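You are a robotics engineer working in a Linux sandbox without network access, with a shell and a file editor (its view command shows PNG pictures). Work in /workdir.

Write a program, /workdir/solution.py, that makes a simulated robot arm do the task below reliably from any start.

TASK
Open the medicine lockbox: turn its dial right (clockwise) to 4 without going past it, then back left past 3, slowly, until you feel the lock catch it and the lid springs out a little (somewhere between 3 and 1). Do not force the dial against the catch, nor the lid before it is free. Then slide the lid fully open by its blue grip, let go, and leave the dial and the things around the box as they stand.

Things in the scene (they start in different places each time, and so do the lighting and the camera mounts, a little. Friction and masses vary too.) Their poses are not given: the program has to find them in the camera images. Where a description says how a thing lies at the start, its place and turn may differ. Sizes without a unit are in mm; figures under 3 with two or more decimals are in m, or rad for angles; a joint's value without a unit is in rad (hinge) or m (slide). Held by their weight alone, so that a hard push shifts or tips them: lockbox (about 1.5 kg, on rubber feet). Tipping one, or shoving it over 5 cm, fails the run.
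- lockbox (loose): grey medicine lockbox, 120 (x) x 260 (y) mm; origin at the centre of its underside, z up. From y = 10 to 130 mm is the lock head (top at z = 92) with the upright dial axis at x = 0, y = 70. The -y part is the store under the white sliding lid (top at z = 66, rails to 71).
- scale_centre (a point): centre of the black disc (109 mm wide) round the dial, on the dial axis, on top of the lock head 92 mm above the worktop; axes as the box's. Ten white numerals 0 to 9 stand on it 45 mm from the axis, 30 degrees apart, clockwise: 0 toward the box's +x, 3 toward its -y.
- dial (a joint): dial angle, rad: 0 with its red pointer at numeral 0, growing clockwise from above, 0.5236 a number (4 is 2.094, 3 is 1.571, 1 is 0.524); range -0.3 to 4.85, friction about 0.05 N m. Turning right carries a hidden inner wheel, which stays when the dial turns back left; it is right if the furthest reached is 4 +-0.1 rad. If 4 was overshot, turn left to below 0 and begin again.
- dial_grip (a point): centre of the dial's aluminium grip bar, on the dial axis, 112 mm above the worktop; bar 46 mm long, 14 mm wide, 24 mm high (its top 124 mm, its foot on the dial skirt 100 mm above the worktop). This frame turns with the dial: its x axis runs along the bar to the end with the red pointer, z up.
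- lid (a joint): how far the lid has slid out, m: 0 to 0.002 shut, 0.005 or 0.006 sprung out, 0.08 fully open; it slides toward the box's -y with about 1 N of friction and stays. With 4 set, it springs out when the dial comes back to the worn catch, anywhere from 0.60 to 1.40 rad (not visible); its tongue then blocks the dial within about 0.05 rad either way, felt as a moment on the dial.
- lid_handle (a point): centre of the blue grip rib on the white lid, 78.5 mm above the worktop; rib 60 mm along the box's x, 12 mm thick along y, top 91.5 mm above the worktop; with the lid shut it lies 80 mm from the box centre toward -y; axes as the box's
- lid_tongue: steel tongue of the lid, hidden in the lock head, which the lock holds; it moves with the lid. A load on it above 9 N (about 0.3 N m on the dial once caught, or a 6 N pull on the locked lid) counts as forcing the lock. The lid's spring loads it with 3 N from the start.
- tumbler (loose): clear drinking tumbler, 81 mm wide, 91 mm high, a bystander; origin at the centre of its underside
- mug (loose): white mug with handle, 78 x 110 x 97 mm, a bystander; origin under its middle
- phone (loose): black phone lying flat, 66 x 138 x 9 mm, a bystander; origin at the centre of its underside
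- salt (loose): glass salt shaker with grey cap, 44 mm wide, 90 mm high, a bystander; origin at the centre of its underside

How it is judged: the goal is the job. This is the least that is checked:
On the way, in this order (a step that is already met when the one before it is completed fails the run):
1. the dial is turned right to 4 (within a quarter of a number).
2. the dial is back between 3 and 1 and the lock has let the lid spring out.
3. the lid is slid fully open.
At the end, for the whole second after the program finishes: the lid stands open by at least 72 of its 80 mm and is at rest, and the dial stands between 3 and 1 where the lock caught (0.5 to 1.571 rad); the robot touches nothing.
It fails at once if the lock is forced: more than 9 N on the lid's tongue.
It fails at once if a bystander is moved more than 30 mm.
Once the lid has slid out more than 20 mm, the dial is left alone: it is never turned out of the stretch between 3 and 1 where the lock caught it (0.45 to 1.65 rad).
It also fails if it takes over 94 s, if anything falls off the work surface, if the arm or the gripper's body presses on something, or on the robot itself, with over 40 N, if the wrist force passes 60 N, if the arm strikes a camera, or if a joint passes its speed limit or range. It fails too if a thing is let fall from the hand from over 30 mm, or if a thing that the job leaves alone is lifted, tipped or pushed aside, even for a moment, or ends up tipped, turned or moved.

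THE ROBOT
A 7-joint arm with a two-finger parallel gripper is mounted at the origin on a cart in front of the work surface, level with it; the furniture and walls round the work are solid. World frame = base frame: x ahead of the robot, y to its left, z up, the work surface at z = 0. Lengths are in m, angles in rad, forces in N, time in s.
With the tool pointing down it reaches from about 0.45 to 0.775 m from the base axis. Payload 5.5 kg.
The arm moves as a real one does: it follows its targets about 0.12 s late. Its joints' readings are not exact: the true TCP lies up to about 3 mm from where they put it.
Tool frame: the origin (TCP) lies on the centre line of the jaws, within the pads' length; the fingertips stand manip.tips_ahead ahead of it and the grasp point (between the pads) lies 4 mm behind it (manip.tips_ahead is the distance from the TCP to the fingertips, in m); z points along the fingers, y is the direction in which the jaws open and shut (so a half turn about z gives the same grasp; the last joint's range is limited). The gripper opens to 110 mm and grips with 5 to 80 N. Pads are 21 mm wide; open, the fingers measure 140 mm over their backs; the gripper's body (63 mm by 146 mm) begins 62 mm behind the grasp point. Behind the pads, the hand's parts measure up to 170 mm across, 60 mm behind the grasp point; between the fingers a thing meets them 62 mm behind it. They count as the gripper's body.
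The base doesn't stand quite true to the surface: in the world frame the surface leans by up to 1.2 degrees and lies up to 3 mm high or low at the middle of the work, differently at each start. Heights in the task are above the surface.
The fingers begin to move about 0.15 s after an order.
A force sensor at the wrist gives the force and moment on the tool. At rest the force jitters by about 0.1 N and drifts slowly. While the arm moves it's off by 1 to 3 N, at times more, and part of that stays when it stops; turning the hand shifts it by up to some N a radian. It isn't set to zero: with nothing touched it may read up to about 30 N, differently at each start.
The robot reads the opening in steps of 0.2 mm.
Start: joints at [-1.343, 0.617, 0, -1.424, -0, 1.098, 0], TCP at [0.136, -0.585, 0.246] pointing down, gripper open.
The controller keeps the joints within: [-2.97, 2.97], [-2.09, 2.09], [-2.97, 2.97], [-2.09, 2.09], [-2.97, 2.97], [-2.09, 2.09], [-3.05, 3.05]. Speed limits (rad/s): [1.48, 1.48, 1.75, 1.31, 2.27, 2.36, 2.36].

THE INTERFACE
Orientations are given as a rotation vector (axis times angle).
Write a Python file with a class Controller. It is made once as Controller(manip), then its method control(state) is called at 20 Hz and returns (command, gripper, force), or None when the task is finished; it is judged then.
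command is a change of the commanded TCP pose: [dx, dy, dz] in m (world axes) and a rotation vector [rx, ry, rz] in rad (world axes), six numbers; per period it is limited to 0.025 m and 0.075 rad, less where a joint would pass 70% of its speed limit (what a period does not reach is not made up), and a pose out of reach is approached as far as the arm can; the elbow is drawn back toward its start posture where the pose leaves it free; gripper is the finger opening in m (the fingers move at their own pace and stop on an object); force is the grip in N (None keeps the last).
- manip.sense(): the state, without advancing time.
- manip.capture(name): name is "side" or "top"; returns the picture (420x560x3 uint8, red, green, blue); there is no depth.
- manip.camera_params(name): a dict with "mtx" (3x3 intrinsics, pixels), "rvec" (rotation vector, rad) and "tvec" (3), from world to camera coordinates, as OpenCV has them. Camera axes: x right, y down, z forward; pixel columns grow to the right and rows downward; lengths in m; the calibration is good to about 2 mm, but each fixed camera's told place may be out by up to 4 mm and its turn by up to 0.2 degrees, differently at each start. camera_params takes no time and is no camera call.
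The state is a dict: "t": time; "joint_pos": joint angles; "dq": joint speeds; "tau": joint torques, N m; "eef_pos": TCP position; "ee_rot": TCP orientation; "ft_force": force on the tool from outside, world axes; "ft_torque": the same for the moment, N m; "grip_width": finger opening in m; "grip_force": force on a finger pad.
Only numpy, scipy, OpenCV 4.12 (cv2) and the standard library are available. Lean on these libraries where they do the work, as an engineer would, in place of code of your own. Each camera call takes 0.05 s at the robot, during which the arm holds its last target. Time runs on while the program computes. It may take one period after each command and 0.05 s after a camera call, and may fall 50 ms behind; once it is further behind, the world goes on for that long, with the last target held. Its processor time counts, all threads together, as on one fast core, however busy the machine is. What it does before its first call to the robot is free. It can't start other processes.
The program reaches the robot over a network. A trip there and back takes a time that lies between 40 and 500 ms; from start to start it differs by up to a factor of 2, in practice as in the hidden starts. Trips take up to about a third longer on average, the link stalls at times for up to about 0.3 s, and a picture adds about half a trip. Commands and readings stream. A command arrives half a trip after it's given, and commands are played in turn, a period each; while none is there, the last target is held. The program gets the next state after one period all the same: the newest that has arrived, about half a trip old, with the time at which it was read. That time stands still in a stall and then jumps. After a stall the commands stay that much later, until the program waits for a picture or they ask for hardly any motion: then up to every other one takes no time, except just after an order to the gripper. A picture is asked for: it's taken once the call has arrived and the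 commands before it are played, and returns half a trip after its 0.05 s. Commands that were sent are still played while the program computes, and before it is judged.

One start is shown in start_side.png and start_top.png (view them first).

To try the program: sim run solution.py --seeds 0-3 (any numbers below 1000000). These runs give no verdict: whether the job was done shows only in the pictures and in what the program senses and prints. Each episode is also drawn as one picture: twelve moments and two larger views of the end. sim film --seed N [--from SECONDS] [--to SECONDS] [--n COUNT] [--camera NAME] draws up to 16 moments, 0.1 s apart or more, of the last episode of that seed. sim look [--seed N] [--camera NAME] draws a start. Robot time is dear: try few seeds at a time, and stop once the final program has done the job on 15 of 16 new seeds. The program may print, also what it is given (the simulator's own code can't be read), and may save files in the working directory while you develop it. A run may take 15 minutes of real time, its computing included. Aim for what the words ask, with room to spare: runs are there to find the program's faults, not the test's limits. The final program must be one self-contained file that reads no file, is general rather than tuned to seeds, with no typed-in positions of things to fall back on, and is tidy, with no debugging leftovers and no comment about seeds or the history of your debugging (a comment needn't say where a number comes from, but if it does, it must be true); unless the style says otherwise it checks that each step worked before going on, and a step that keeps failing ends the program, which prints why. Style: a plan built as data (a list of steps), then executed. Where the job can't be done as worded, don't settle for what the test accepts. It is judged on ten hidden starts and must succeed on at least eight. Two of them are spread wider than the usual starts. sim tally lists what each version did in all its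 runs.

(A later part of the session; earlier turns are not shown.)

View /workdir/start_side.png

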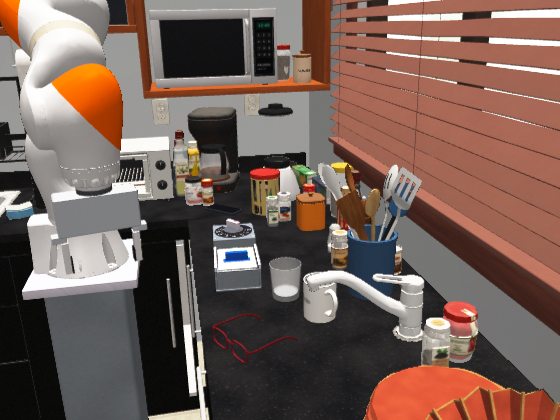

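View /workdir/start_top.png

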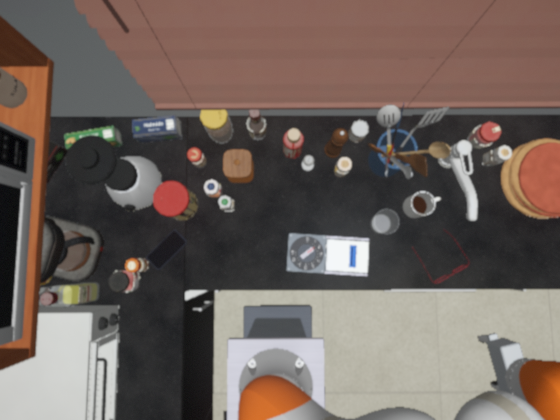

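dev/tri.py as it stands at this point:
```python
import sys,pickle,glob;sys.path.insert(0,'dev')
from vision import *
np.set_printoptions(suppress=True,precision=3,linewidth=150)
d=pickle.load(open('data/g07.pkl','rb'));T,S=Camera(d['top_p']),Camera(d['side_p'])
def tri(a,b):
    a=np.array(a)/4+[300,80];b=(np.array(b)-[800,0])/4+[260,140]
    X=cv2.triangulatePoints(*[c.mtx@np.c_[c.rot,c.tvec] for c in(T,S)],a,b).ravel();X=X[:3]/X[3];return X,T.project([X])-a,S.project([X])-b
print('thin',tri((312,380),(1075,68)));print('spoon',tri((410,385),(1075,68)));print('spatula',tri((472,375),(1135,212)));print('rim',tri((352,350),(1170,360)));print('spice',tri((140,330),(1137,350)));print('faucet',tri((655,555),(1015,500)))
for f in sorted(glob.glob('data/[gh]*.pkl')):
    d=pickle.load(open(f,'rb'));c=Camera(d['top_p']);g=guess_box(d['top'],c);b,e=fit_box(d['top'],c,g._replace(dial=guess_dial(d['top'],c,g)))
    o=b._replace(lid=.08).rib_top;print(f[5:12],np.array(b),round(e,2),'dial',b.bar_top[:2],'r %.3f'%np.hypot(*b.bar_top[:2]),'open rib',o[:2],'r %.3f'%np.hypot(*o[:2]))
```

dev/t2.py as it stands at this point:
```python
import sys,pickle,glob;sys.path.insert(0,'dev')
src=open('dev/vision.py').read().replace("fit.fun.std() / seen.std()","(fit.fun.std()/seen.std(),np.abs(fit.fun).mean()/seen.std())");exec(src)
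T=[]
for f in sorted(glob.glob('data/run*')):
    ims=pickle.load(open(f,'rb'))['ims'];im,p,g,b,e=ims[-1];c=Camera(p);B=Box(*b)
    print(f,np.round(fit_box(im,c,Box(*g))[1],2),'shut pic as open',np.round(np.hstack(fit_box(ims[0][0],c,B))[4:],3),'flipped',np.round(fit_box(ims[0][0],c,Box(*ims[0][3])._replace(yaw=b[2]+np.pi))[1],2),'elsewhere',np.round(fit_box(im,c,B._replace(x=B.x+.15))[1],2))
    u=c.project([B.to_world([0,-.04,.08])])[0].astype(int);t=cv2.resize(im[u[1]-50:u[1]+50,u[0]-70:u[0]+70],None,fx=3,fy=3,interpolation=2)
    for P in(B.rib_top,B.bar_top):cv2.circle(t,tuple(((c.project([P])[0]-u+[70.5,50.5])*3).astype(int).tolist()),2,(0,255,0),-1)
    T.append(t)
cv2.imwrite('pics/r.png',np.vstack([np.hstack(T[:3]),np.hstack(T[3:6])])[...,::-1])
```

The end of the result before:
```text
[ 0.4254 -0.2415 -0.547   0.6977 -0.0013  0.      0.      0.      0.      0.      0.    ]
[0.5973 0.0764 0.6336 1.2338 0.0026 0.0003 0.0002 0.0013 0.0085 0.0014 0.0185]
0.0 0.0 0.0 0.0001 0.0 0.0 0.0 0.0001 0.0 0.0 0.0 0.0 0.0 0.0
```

```bash
cd /workdir; sim run solution.py --seeds 2000-2007
```

```text
seed 2000: ran (63.76 s, 0.5 s of it while the program computed)
  peaks (forces smoothed over 0.04 s; joint_speed as a share of its limit): {'wrist_N': 4.87, 'joint_speed': 0.49}
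  printed:
    Done: lid 81.6 mm open, dial at 1.95
seed 2001: ran (64.91 s, 0.31 s of it while the program computed)
  peaks (forces smoothed over 0.04 s; joint_speed as a share of its limit): {'wrist_N': 4.55, 'joint_speed': 0.47}
  printed:
    Done: lid 80.8 mm open, dial at 1.69
seed 2002: ran (58.77 s, 0.38 s of it while the program computed)
  peaks (forces smoothed over 0.04 s; joint_speed as a share of its limit): {'wrist_N': 5.76, 'joint_speed': 0.47}
  printed:
    Done: lid 80.3 mm open, dial at 2.15
seed 2003: ran (58.41 s, 0.34 s of it while the program computed)
  peaks (forces smoothed over 0.04 s; joint_speed as a share of its limit): {'wrist_N': 4.44, 'joint_speed': 0.48}
  printed:
    Done: lid 80.0 mm open, dial at 1.39
seed 2004: ran (56.31 s, 0.33 s of it while the program computed)
  peaks (forces smoothed over 0.04 s; joint_speed as a share of its limit): {'wrist_N': 6.3, 'joint_speed': 0.45}
  printed:
    Done: lid 79.8 mm open, dial at 1.57
seed 2005: ran (59.11 s, 0.38 s of it while the program computed)
  peaks (forces smoothed over 0.04 s; joint_speed as a share of its limit): {'wrist_N': 5.05, 'joint_speed': 0.48}
  printed:
    Done: lid 78.4 mm open, dial at 2.15
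seed 2006: ran (57.48 s, 0.47 s of it while the program computed)
  peaks (forces smoothed over 0.04 s; joint_speed as a share of its limit): {'wrist_N': 3.79, 'joint_speed': 0.48}
  printed:
    Done: lid 80.1 mm open, dial at 2.53
seed 2007: ran (54.41 s, 0.43 s of it while the program computed)
  peaks (forces smoothed over 0.04 s; joint_speed as a share of its limit): {'wrist_N': 4.27, 'joint_speed': 0.47}
  printed:
    Done: lid 78.6 mm open, dial at 2.36
seed 2000 drawn, picture: /workdir/pics/film_67_2000.png
seed 2001 drawn, picture: /workdir/pics/film_67_2001.png
seed 2002 drawn, picture: /workdir/pics/film_67_2002.png
seed 2003 drawn, picture: /workdir/pics/film_67_2003.png
seed 2004 drawn, picture: /workdir/pics/film_67_2004.png
seed 2005 drawn, picture: /workdir/pics/film_67_2005.png
seed 2006 drawn, picture: /workdir/pics/film_67_2006.png
seed 2007 drawn, picture: /workdir/pics/film_67_2007.png
8 run
```

```bash
cd /workdir; sim run solution.py --seeds 2008-2015 | grep -v drawn; python3 - <<'E'
import cv2,glob,numpy as np
T=[];S=[]
for s in range(2000,2016):
    im=cv2.imread(sorted(glob.glob(f'pics/film_*_{s}.png'))[-1])
    t=cv2.resize(im[820:1000,170:500],None,fx=1.2,fy=1.2,interpolation=2);cv2.putText(t,str(s),(5,205),0,.5,(0,255,255));T.append(t)
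cv2.imwrite('pics/all.png',np.vstack([np.hstack(T[i:i+4]) for i in range(0,16,4)]))
E
sim tally
```

View /workdir/pics/all.png

```text
seed 2008: ran (59.89 s, 0.66 s of it while the program computed)
  peaks (forces smoothed over 0.04 s; joint_speed as a share of its limit): {'wrist_N': 5.26, 'joint_speed': 0.45}
  printed:
    Done: lid 79.3 mm open, dial at 1.40
seed 2009: ran (52.03 s, 0.68 s of it while the program computed)
  peaks (forces smoothed over 0.04 s; joint_speed as a share of its limit): {'wrist_N': 6.3, 'joint_speed': 0.47}
  printed:
    Done: lid 79.9 mm open, dial at 2.49
seed 2010: ran (63.91 s, 0.47 s of it while the program computed)
  peaks (forces smoothed over 0.04 s; joint_speed as a share of its limit): {'wrist_N': 7.0, 'joint_speed': 0.48}
  printed:
    Done: lid 79.6 mm open, dial at 1.23
seed 2011: ran (61.15 s, 0.5 s of it while the program computed)
  peaks (forces smoothed over 0.04 s; joint_speed as a share of its limit): {'wrist_N': 4.55, 'joint_speed': 0.47}
  printed:
    Done: lid 79.5 mm open, dial at 1.54
seed 2012: ran (58.64 s, 0.52 s of it while the program computed)
  peaks (forces smoothed over 0.04 s; joint_speed as a share of its limit): {'wrist_N': 6.36, 'joint_speed': 0.49}
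  printed:
    Done: lid 81.6 mm open, dial at 1.95
seed 2013: ran (51.3 s, 0.46 s of it while the program computed)
  peaks (forces smoothed over 0.04 s; joint_speed as a share of its limit): {'wrist_N': 5.13, 'joint_speed': 0.47}
  printed:
    Done: lid 81.3 mm open, dial at 1.93
seed 2014: ran (62.99 s, 0.45 s of it while the program computed)
  peaks (forces smoothed over 0.04 s; joint_speed as a share of its limit): {'wrist_N': 4.32, 'joint_speed': 0.49}
  printed:
    Done: lid 77.2 mm open, dial at 2.27
seed 2015: ran (56.18 s, 0.42 s of it while the program computed)
  peaks (forces smoothed over 0.04 s; joint_speed as a share of its limit): {'wrist_N': 5.19, 'joint_speed': 0.49}
  printed:
    Done: lid 81.1 mm open, dial at 1.30
8 run
version 1, dev/grab.py: 2 runs, on seeds 0-1; peak wrist force 0 N, highest fall 0 mm, largest shift of a thing to be left alone 0 mm
version 2, dev/grab.py: 10 runs, on seeds 2-11; peak wrist force 0 N, highest fall 0 mm, largest shift of a thing to be left alone 0 mm
version 3, dev/exp.py: 1 runs, on seeds 0; peak wrist force 25 N, highest fall 0 mm, largest shift of a thing to be left alone 0 mm
version 4, dev/logged.py: 4 runs, on seeds 0,3-5; peak wrist force 9 N, highest fall 0 mm, largest shift of a thing to be left alone 0 mm
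version 5, dev/logged.py: 1 runs, on seeds 5; peak wrist force 5 N, highest fall 0 mm, largest shift of a thing to be left alone 0 mm
version 6, dev/logged.py: 4 runs, on seeds 5-8; peak wrist force 42 N, highest fall 0 mm, largest shift of a thing to be left alone 0 mm
version 7, dev/grab.py: 30 runs, on seeds 100-129; peak wrist force 0 N, highest fall 0 mm, largest shift of a thing to be left alone 1 mm
version 8, dev/logged.py: 6 runs, on seeds 6-7,101,105,116,119; peak wrist force 6 N, highest fall 0 mm, largest shift of a thing to be left alone 0 mm
version 9, dev/fault.py: 1 runs, on seeds 3; peak wrist force 4 N, highest fall 0 mm, largest shift of a thing to be left alone 0 mm
version 10, solution.py as it stands: 16 runs, on seeds 2000-2015; peak wrist force 7 N, highest fall 0 mm, largest shift of a thing to be left alone 14 mm
```

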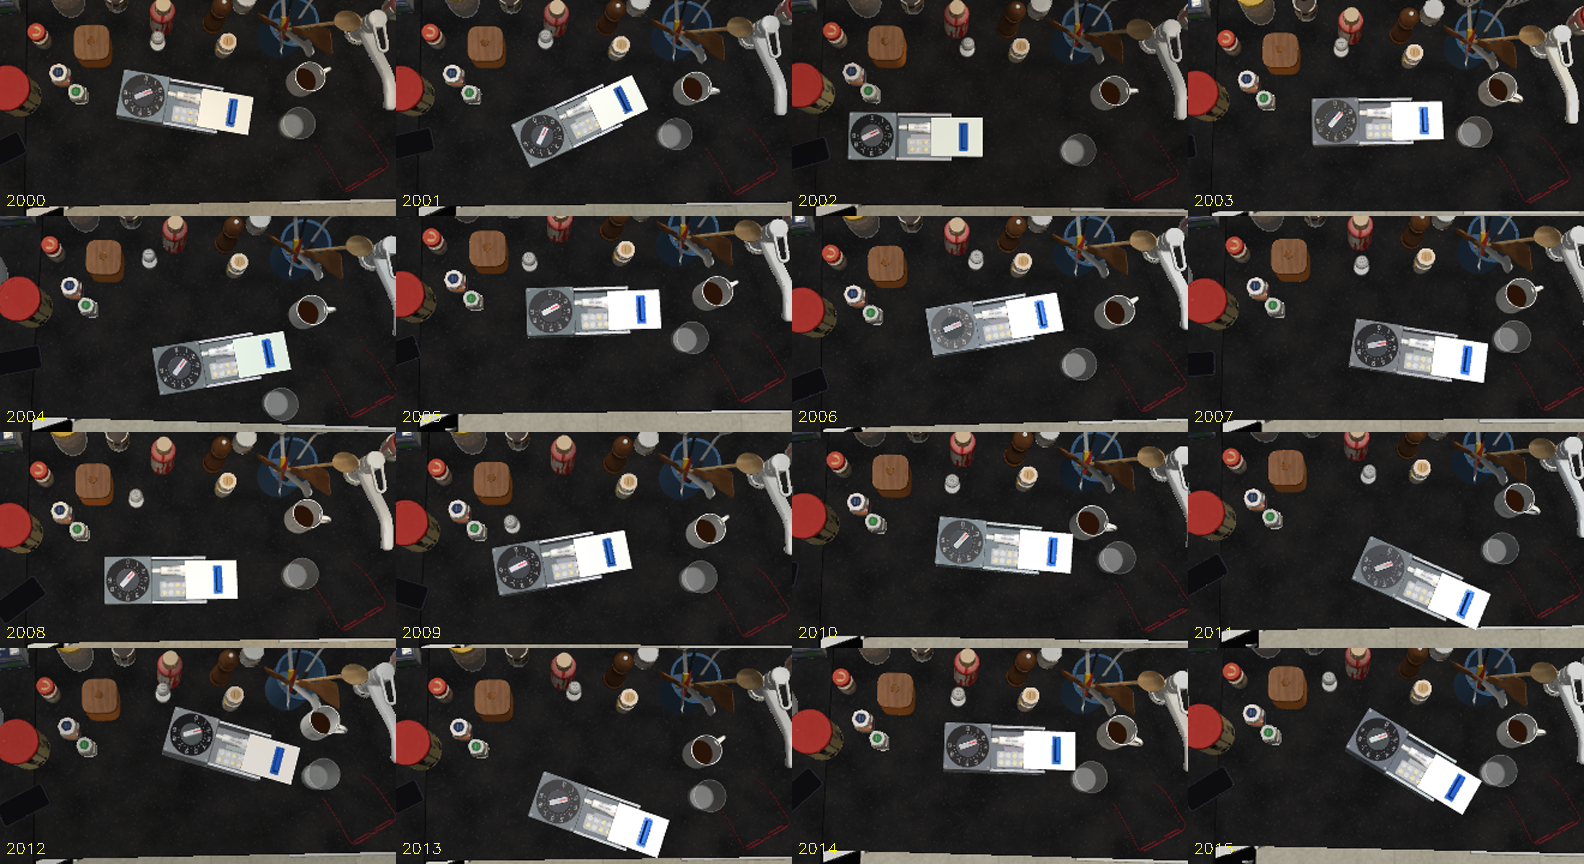

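```bash
cd /workdir; for s in $(seq 2000 2015); do sim film --seed $s --n 2 --camera top; done | tee /tmp/f.txt | tail -2; python3 - <<'E'
import cv2,numpy as np
T=[]
for i,l in enumerate(open('/tmp/f.txt')):
    im=cv2.imread(l.split()[-1]);print(im.shape,end='')
    w=400 if im.shape[0]==300 else im.shape[1]//2
    a,b=im[:,:w],im[:,w:2*w];h=im.shape[0]
    t=cv2.resize(np.clip(cv2.absdiff(a,b).astype(int)*4,0,255).astype(np.uint8)[int(h*.25):int(h*.75),int(w*.2):int(w*.87)],(390,218));cv2.putText(t,str(2000+i),(5,205),0,.5,(0,255,255));T.append(t)
cv2.imwrite('pics/all.png',np.vstack([np.hstack(T[i:i+4]) for i in range(0,16,4)]))
E
```

View /workdir/pics/all.png

```text
picture: /workdir/pics/part_16_2014.png
picture: /workdir/pics/part_17_2015.png
(450, 1200, 3)(450, 1200, 3)(450, 1200, 3)(450, 1200, 3)(450, 1200, 3)(450, 1200, 3)(450, 1200, 3)(450, 1200, 3)(450, 1200, 3)(450, 1200, 3)(450, 1200, 3)(450, 1200, 3)(450, 1200, 3)(450, 1200, 3)(450, 1200, 3)(450, 1200, 3)
```

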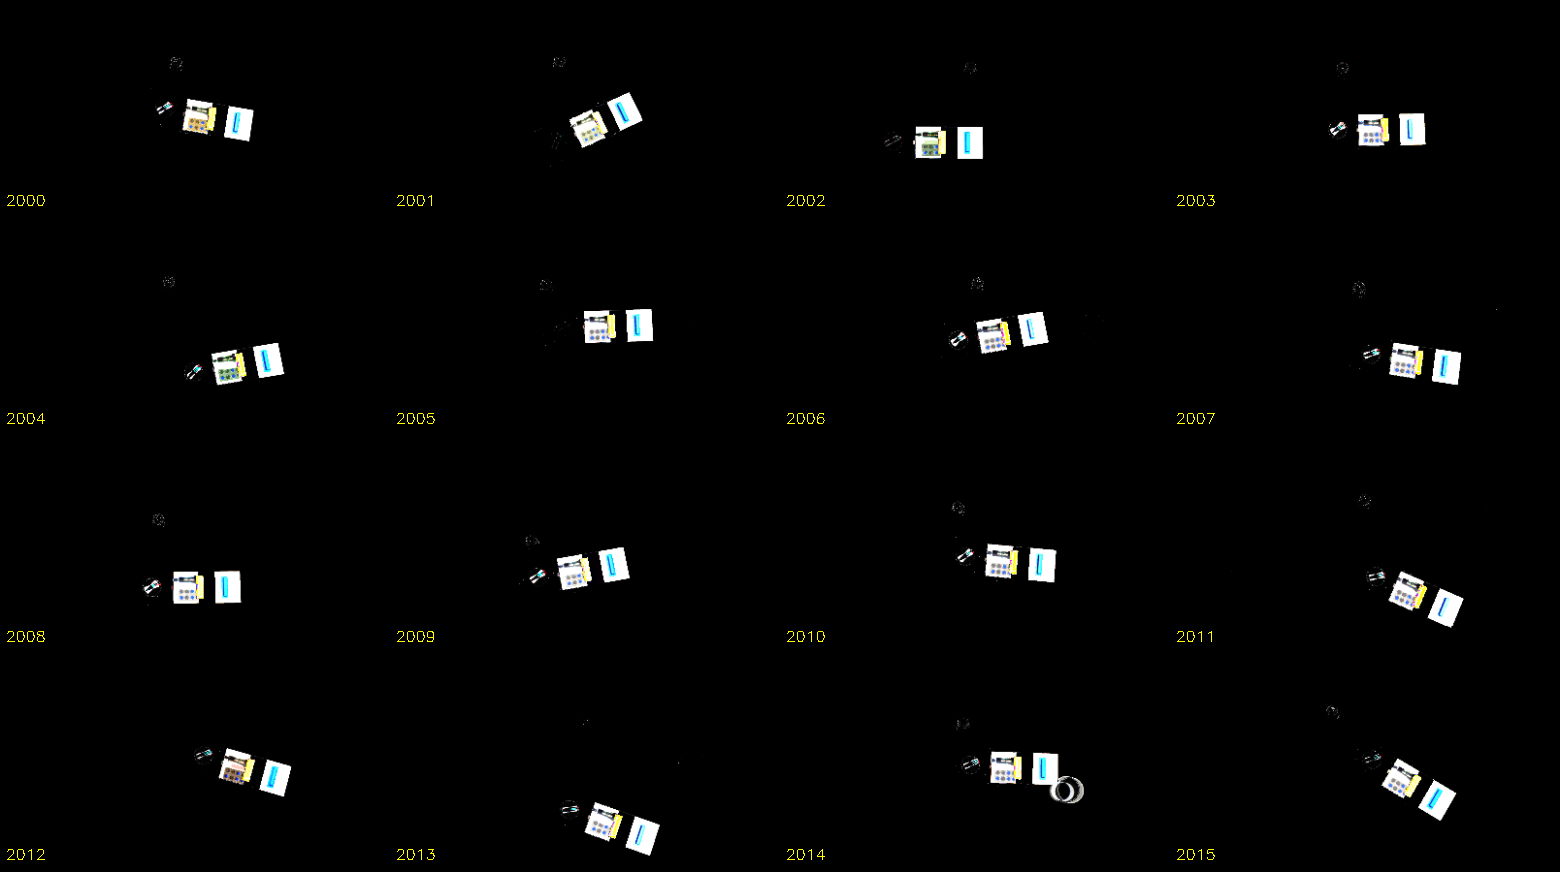

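```bash
cd /workdir; a=$(sim film --seed 2014 --from 46 --to 59 --n 12 --camera side | awk '{print $2}'); echo $a; cp $a pics/a.png; python3 - <<'E'
import cv2,numpy as np
im=cv2.imread('pics/part_16_2014.png')
cv2.imwrite('pics/b.png',np.hstack([cv2.resize(im[170:290,300+k:460+k],None,fx=5,fy=5,interpolation=2) for k in(0,600)]))
a=cv2.imread('pics/a.png');print(a.shape);h=a.shape[0]//3 if a.shape[0]<800 else a.shape[0]//4;n=3 if a.shape[0]>=800 else 4;w=a.shape[1]//n
T=[a[r*h:(r+1)*h,c*w:(c+1)*w] for r in range(12//n) for c in range(n)]
T=[cv2.resize(t[int(h*.42):int(h*.78),int(w*.35):int(w*.7)],(400,310),interpolation=2) for t in T]
cv2.imwrite('pics/a.png',np.vstack([np.hstack(T[i:i+4]) for i in(0,4,8)]))
E
```

View /workdir/pics/a.png

View /workdir/pics/b.png

```text
/workdir/pics/part_18_2014.png
(675, 1200, 3)
```

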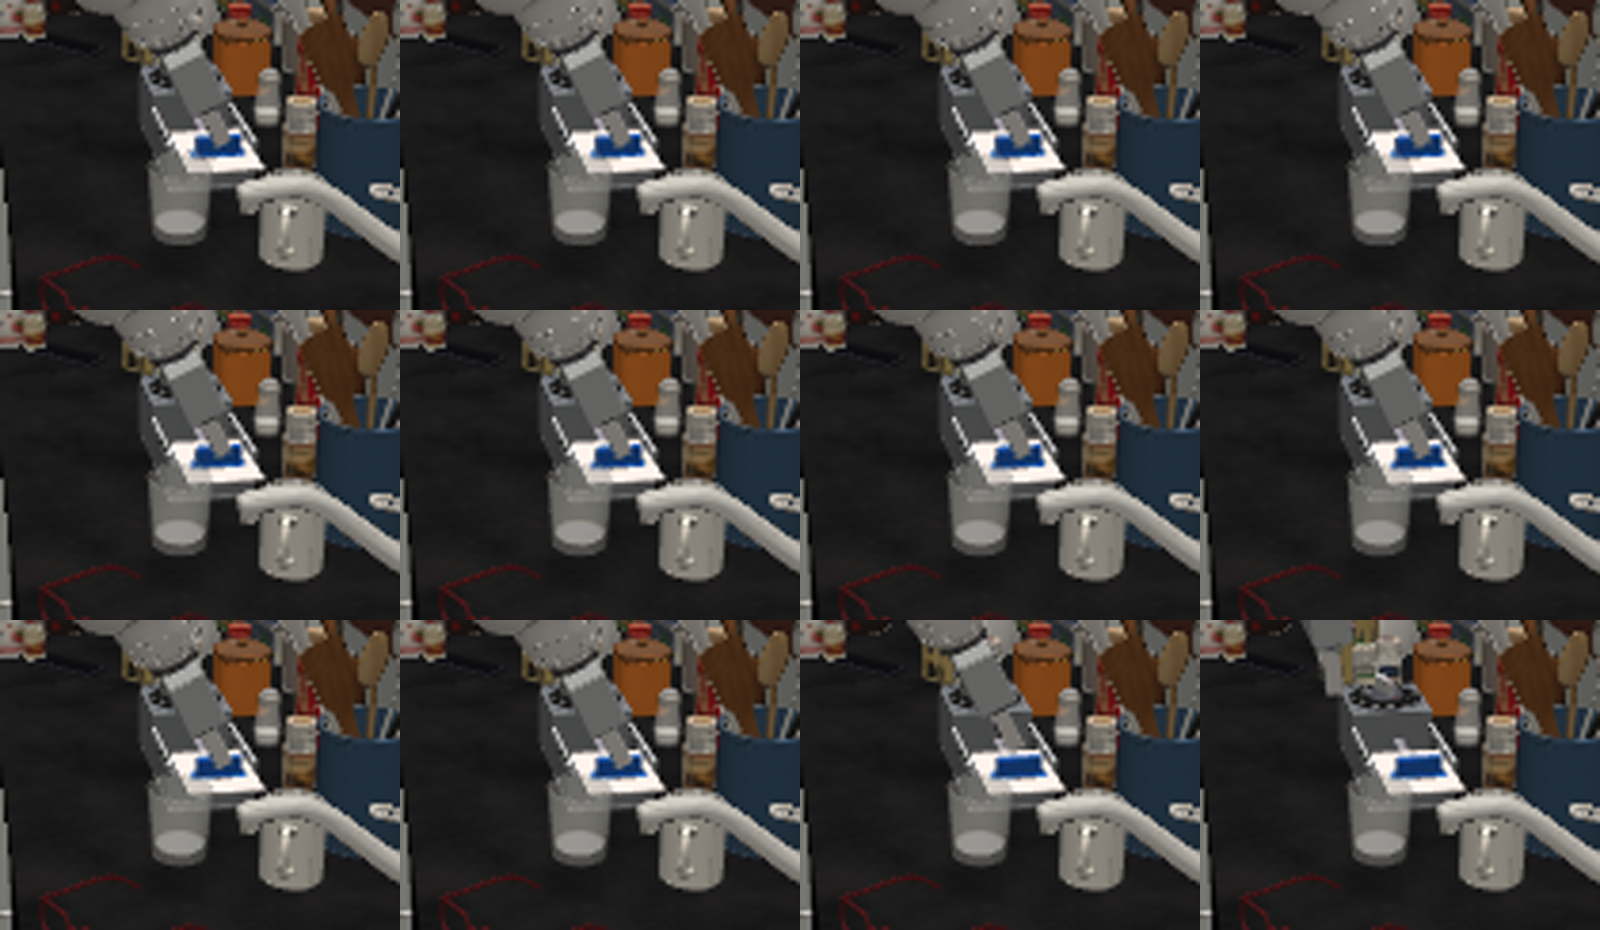

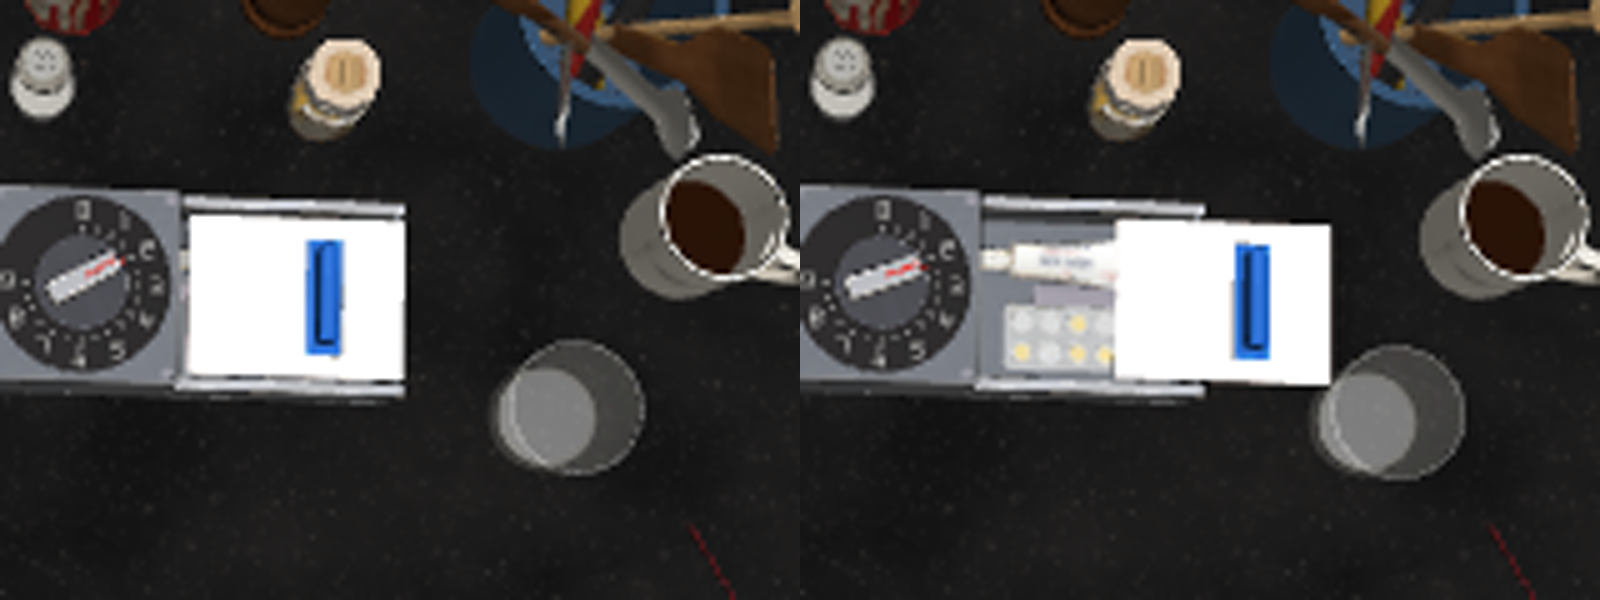

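```bash
cd /workdir; cat > dev/t4.py <<'E'
import sys,pickle,glob;sys.path.insert(0,'.')
from solution import *
R=[]
for f in sorted(glob.glob('data/[gh]*.pkl')):
    d=pickle.load(open(f,'rb'));c=Camera(d['top_p']);b=locate_box(d['top'],c)
    g=np.stack(np.meshgrid(np.arange(-.12,.12,.001),np.arange(-.1,-.3,-.001),[.064]),-1).reshape(200,-1,3)
    uv=c.project(b.to_world(g.reshape(-1,3))).reshape(200,-1,2).astype(np.float32);t=cv2.remap(d['top'],uv,None,1)
    v=t[45:112,69:171].mean(2);R.append(((v>np.median(v)+25).sum(),cv2.rectangle(t,(69,31),(171,112),(0,255,0))))
R.sort(key=lambda r:-r[0]);print([int(r[0]) for r in R])
cv2.imwrite('pics/r.png',np.vstack([np.hstack([r[1] for r in R[i:i+5]]) for i in(0,5)])[...,::-1])
E
OPENBLAS_NUM_THREADS=1 python3 dev/t4.py; sed -n 1,125p solution.py; grep -n -i -e seed -e 'open(' -e pickle solution.py
```

View /workdir/pics/r.png

```text
[1406, 174, 55, 41, 0, 0, 0, 0, 0, 0, 0, 0, 0, 0, 0, 0, 0, 0, 0, 0, 0, 0, 0, 0, 0, 0, 0, 0, 0, 0, 0, 0, 0, 0, 0, 0, 0, 0, 0, 0, 0, 0]
"""Open the medicine lockbox: dial right to 4, back left to the catch, slide the lid open."""
from collections import deque, namedtuple
from itertools import chain

import cv2
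import numpy as np
from scipy.optimize import least_squares
from scipy.spatial.transform import Rotation
from scipy.special import expit

# ---------------------------------------------------------------- the lockbox, in its own frame
BOX_HALF_WIDTH, BOX_HALF_LENGTH = 0.060, 0.130
HEAD_FRONT, HEAD_TOP = 0.010, 0.092
LID_TOP, LID_HALF_WIDTH, LID_FRONT, LID_BACK = 0.066, 0.0513, -0.1315, 0.006
RAIL_TOP, RAIL_INNER, RAIL_OUTER = 0.071, 0.052, 0.0615
DIAL_Y, DISC_RADIUS, NUMERAL_RADIUS = 0.070, 0.0545, 0.045
SKIRT_TOP, SKIRT_RADIUS = 0.100, 0.028
BAR_TOP, BAR_LENGTH, BAR_WIDTH = 0.124, 0.046, 0.014
RIB_Y, RIB_TOP, RIB_LENGTH, RIB_WIDTH = -0.080, 0.0915, 0.060, 0.012
RIB_FOOT_LENGTH, RIB_FOOT_WIDTH = 0.070, 0.017
NUMBER = np.pi / 6
LID_TRAVEL = 0.080


class StepFailed(Exception):
    """A step did not have the effect that it should have."""


def heading(angle):
    """Horizontal unit vector at the given angle from the world's x axis."""
    return np.array([np.cos(angle), np.sin(angle), 0.0])


def bearing(point):
    return np.arctan2(point[1], point[0])


def wrap(angle, period=2 * np.pi):
    return (angle + period / 2) % period - period / 2


# ---------------------------------------------------------------- vision
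class Camera:
    def __init__(self, params):
        self.mtx = np.asarray(params["mtx"], float)
        self.rvec = np.asarray(params["rvec"], float).ravel()
        self.tvec = np.asarray(params["tvec"], float).ravel()
        self.rot = cv2.Rodrigues(self.rvec)[0]
        self.centre = -self.rot.T @ self.tvec

    def project(self, points):
        return cv2.projectPoints(np.asarray(points, float), self.rvec, self.tvec, self.mtx, None)[0][:, 0]

    def slopes(self, pixels):
        """Horizontal run per unit of height of the rays through the pixels."""
        rays = np.c_[pixels, np.ones(len(pixels))] @ np.linalg.inv(self.mtx).T @ self.rot
        return rays[:, :2] / rays[:, 2:]

    def on_level(self, slopes, z):
        return self.centre[:2] + slopes * (z - self.centre[2])


class Box(namedtuple("Box", "x y yaw dial lid")):
    """Pose of the lockbox on the worktop and the state of its two joints."""

    def to_world(self, points):
        return Rotation.from_euler("z", self.yaw).apply(points) + [self.x, self.y, 0.0]

    def to_box(self, xy):
        c, s = np.cos(self.yaw), np.sin(self.yaw)
        dx, dy = xy[:, 0] - self.x, xy[:, 1] - self.y
        return c * dx + s * dy, c * dy - s * dx

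    @property
    def bar_top(self):
        return self.to_world([0.0, DIAL_Y, BAR_TOP])

    @property
    def rib_top(self):
        return self.to_world([0.0, RIB_Y - self.lid, RIB_TOP])


def colours_at(image, camera, points):
    pixels = camera.project(points).astype(np.float32)
    return cv2.remap(image, pixels[None], None, cv2.INTER_LINEAR)[0].astype(float)


def guess_boxes(image, camera):
    """Rough poses of the box, likeliest first: a blue rib on a white lid, then a dark disc with a bright middle."""
    blue = image[..., 2] > 1.35 * image[..., 0] + 12
    count, labels, stats, _ = cv2.connectedComponentsWithStats(blue.astype(np.uint8))
    lid = [(x, y, LID_TOP) for x in (-0.035, 0, 0.035) for y in (-0.11, -0.05, -0.02)]
    corners = [(x, DIAL_Y + y, HEAD_TOP) for x in (-0.05, 0.05) for y in (-0.05, 0.05)]
    disc = [0.036 * heading(a) + [0, DIAL_Y, HEAD_TOP] for a in np.arange(12) * NUMBER]
    scored = []
    for label in range(1, count):
        if not 40 < stats[label, cv2.CC_STAT_AREA] < 400:
            continue
        xy = camera.on_level(camera.slopes(np.argwhere(labels == label)[:, ::-1]), RIB_TOP)
        along = np.linalg.eigh(np.cov(xy.T))[1][:, 1]
        for yaw in np.arctan2(along[1], along[0]) + np.array([0, np.pi]):
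            box = Box(*(xy.mean(0) - RIB_Y * heading(yaw + np.pi / 2)[:2]), wrap(yaw), 0.0, 0.0)
            white, grey, dark, bar = (colours_at(image, camera, box.to_world(points)).min(1)
                                      for points in (lid, corners, disc, [(0, DIAL_Y, BAR_TOP)]))
            if white.min() > dark.mean():
                scored.append((white.min() + 2 * np.median(grey) + bar[0] - 4 * dark.mean(), box))
    return [box for _, box in sorted(scored, reverse=True)[:3]]


def guess_dial(image, camera, box):
    """Rough dial angle: the direction of the bright bar, toward its reddish end."""
    radii = np.linspace(-0.02, 0.02, 11)

    def score(angle):
        def along_bar(distances, z):
            return colours_at(image, camera, box.to_world(np.outer(distances, heading(-angle)) + [0, DIAL_Y, z]))

        top, tips = along_bar(radii, BAR_TOP), along_bar([0.026, -0.026], SKIRT_TOP)
        stripe, pointer = top[:, 0] - top[:, 1], tips[:, 0] - tips[:, 1]
        return top[:, 0].mean() + 2 * np.mean(stripe * np.sign(radii)) + 0.5 * (pointer[0] - pointer[1])

    return max(np.arange(-0.7, 2 * np.pi - 0.7, 0.08), key=score)


def paint(box, camera, slopes, blur=0.0018):
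598:    def check_lid_open(self):
```

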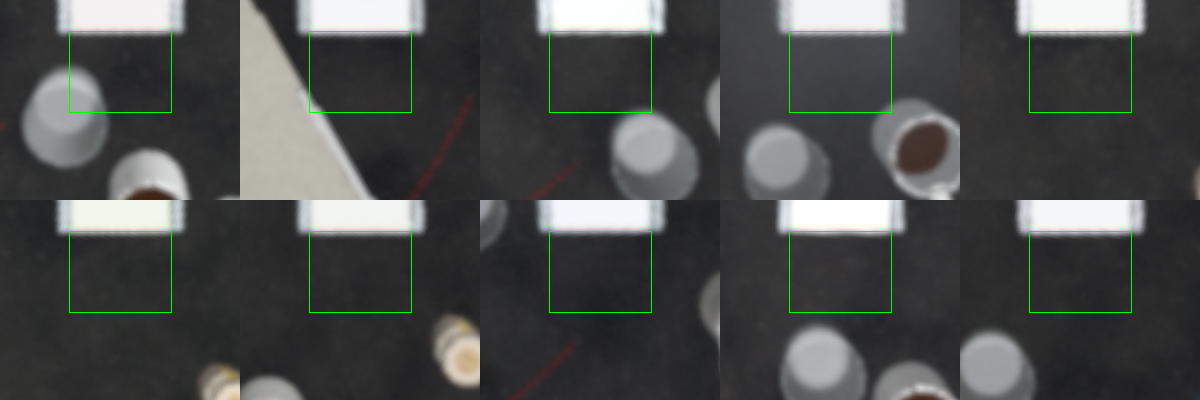

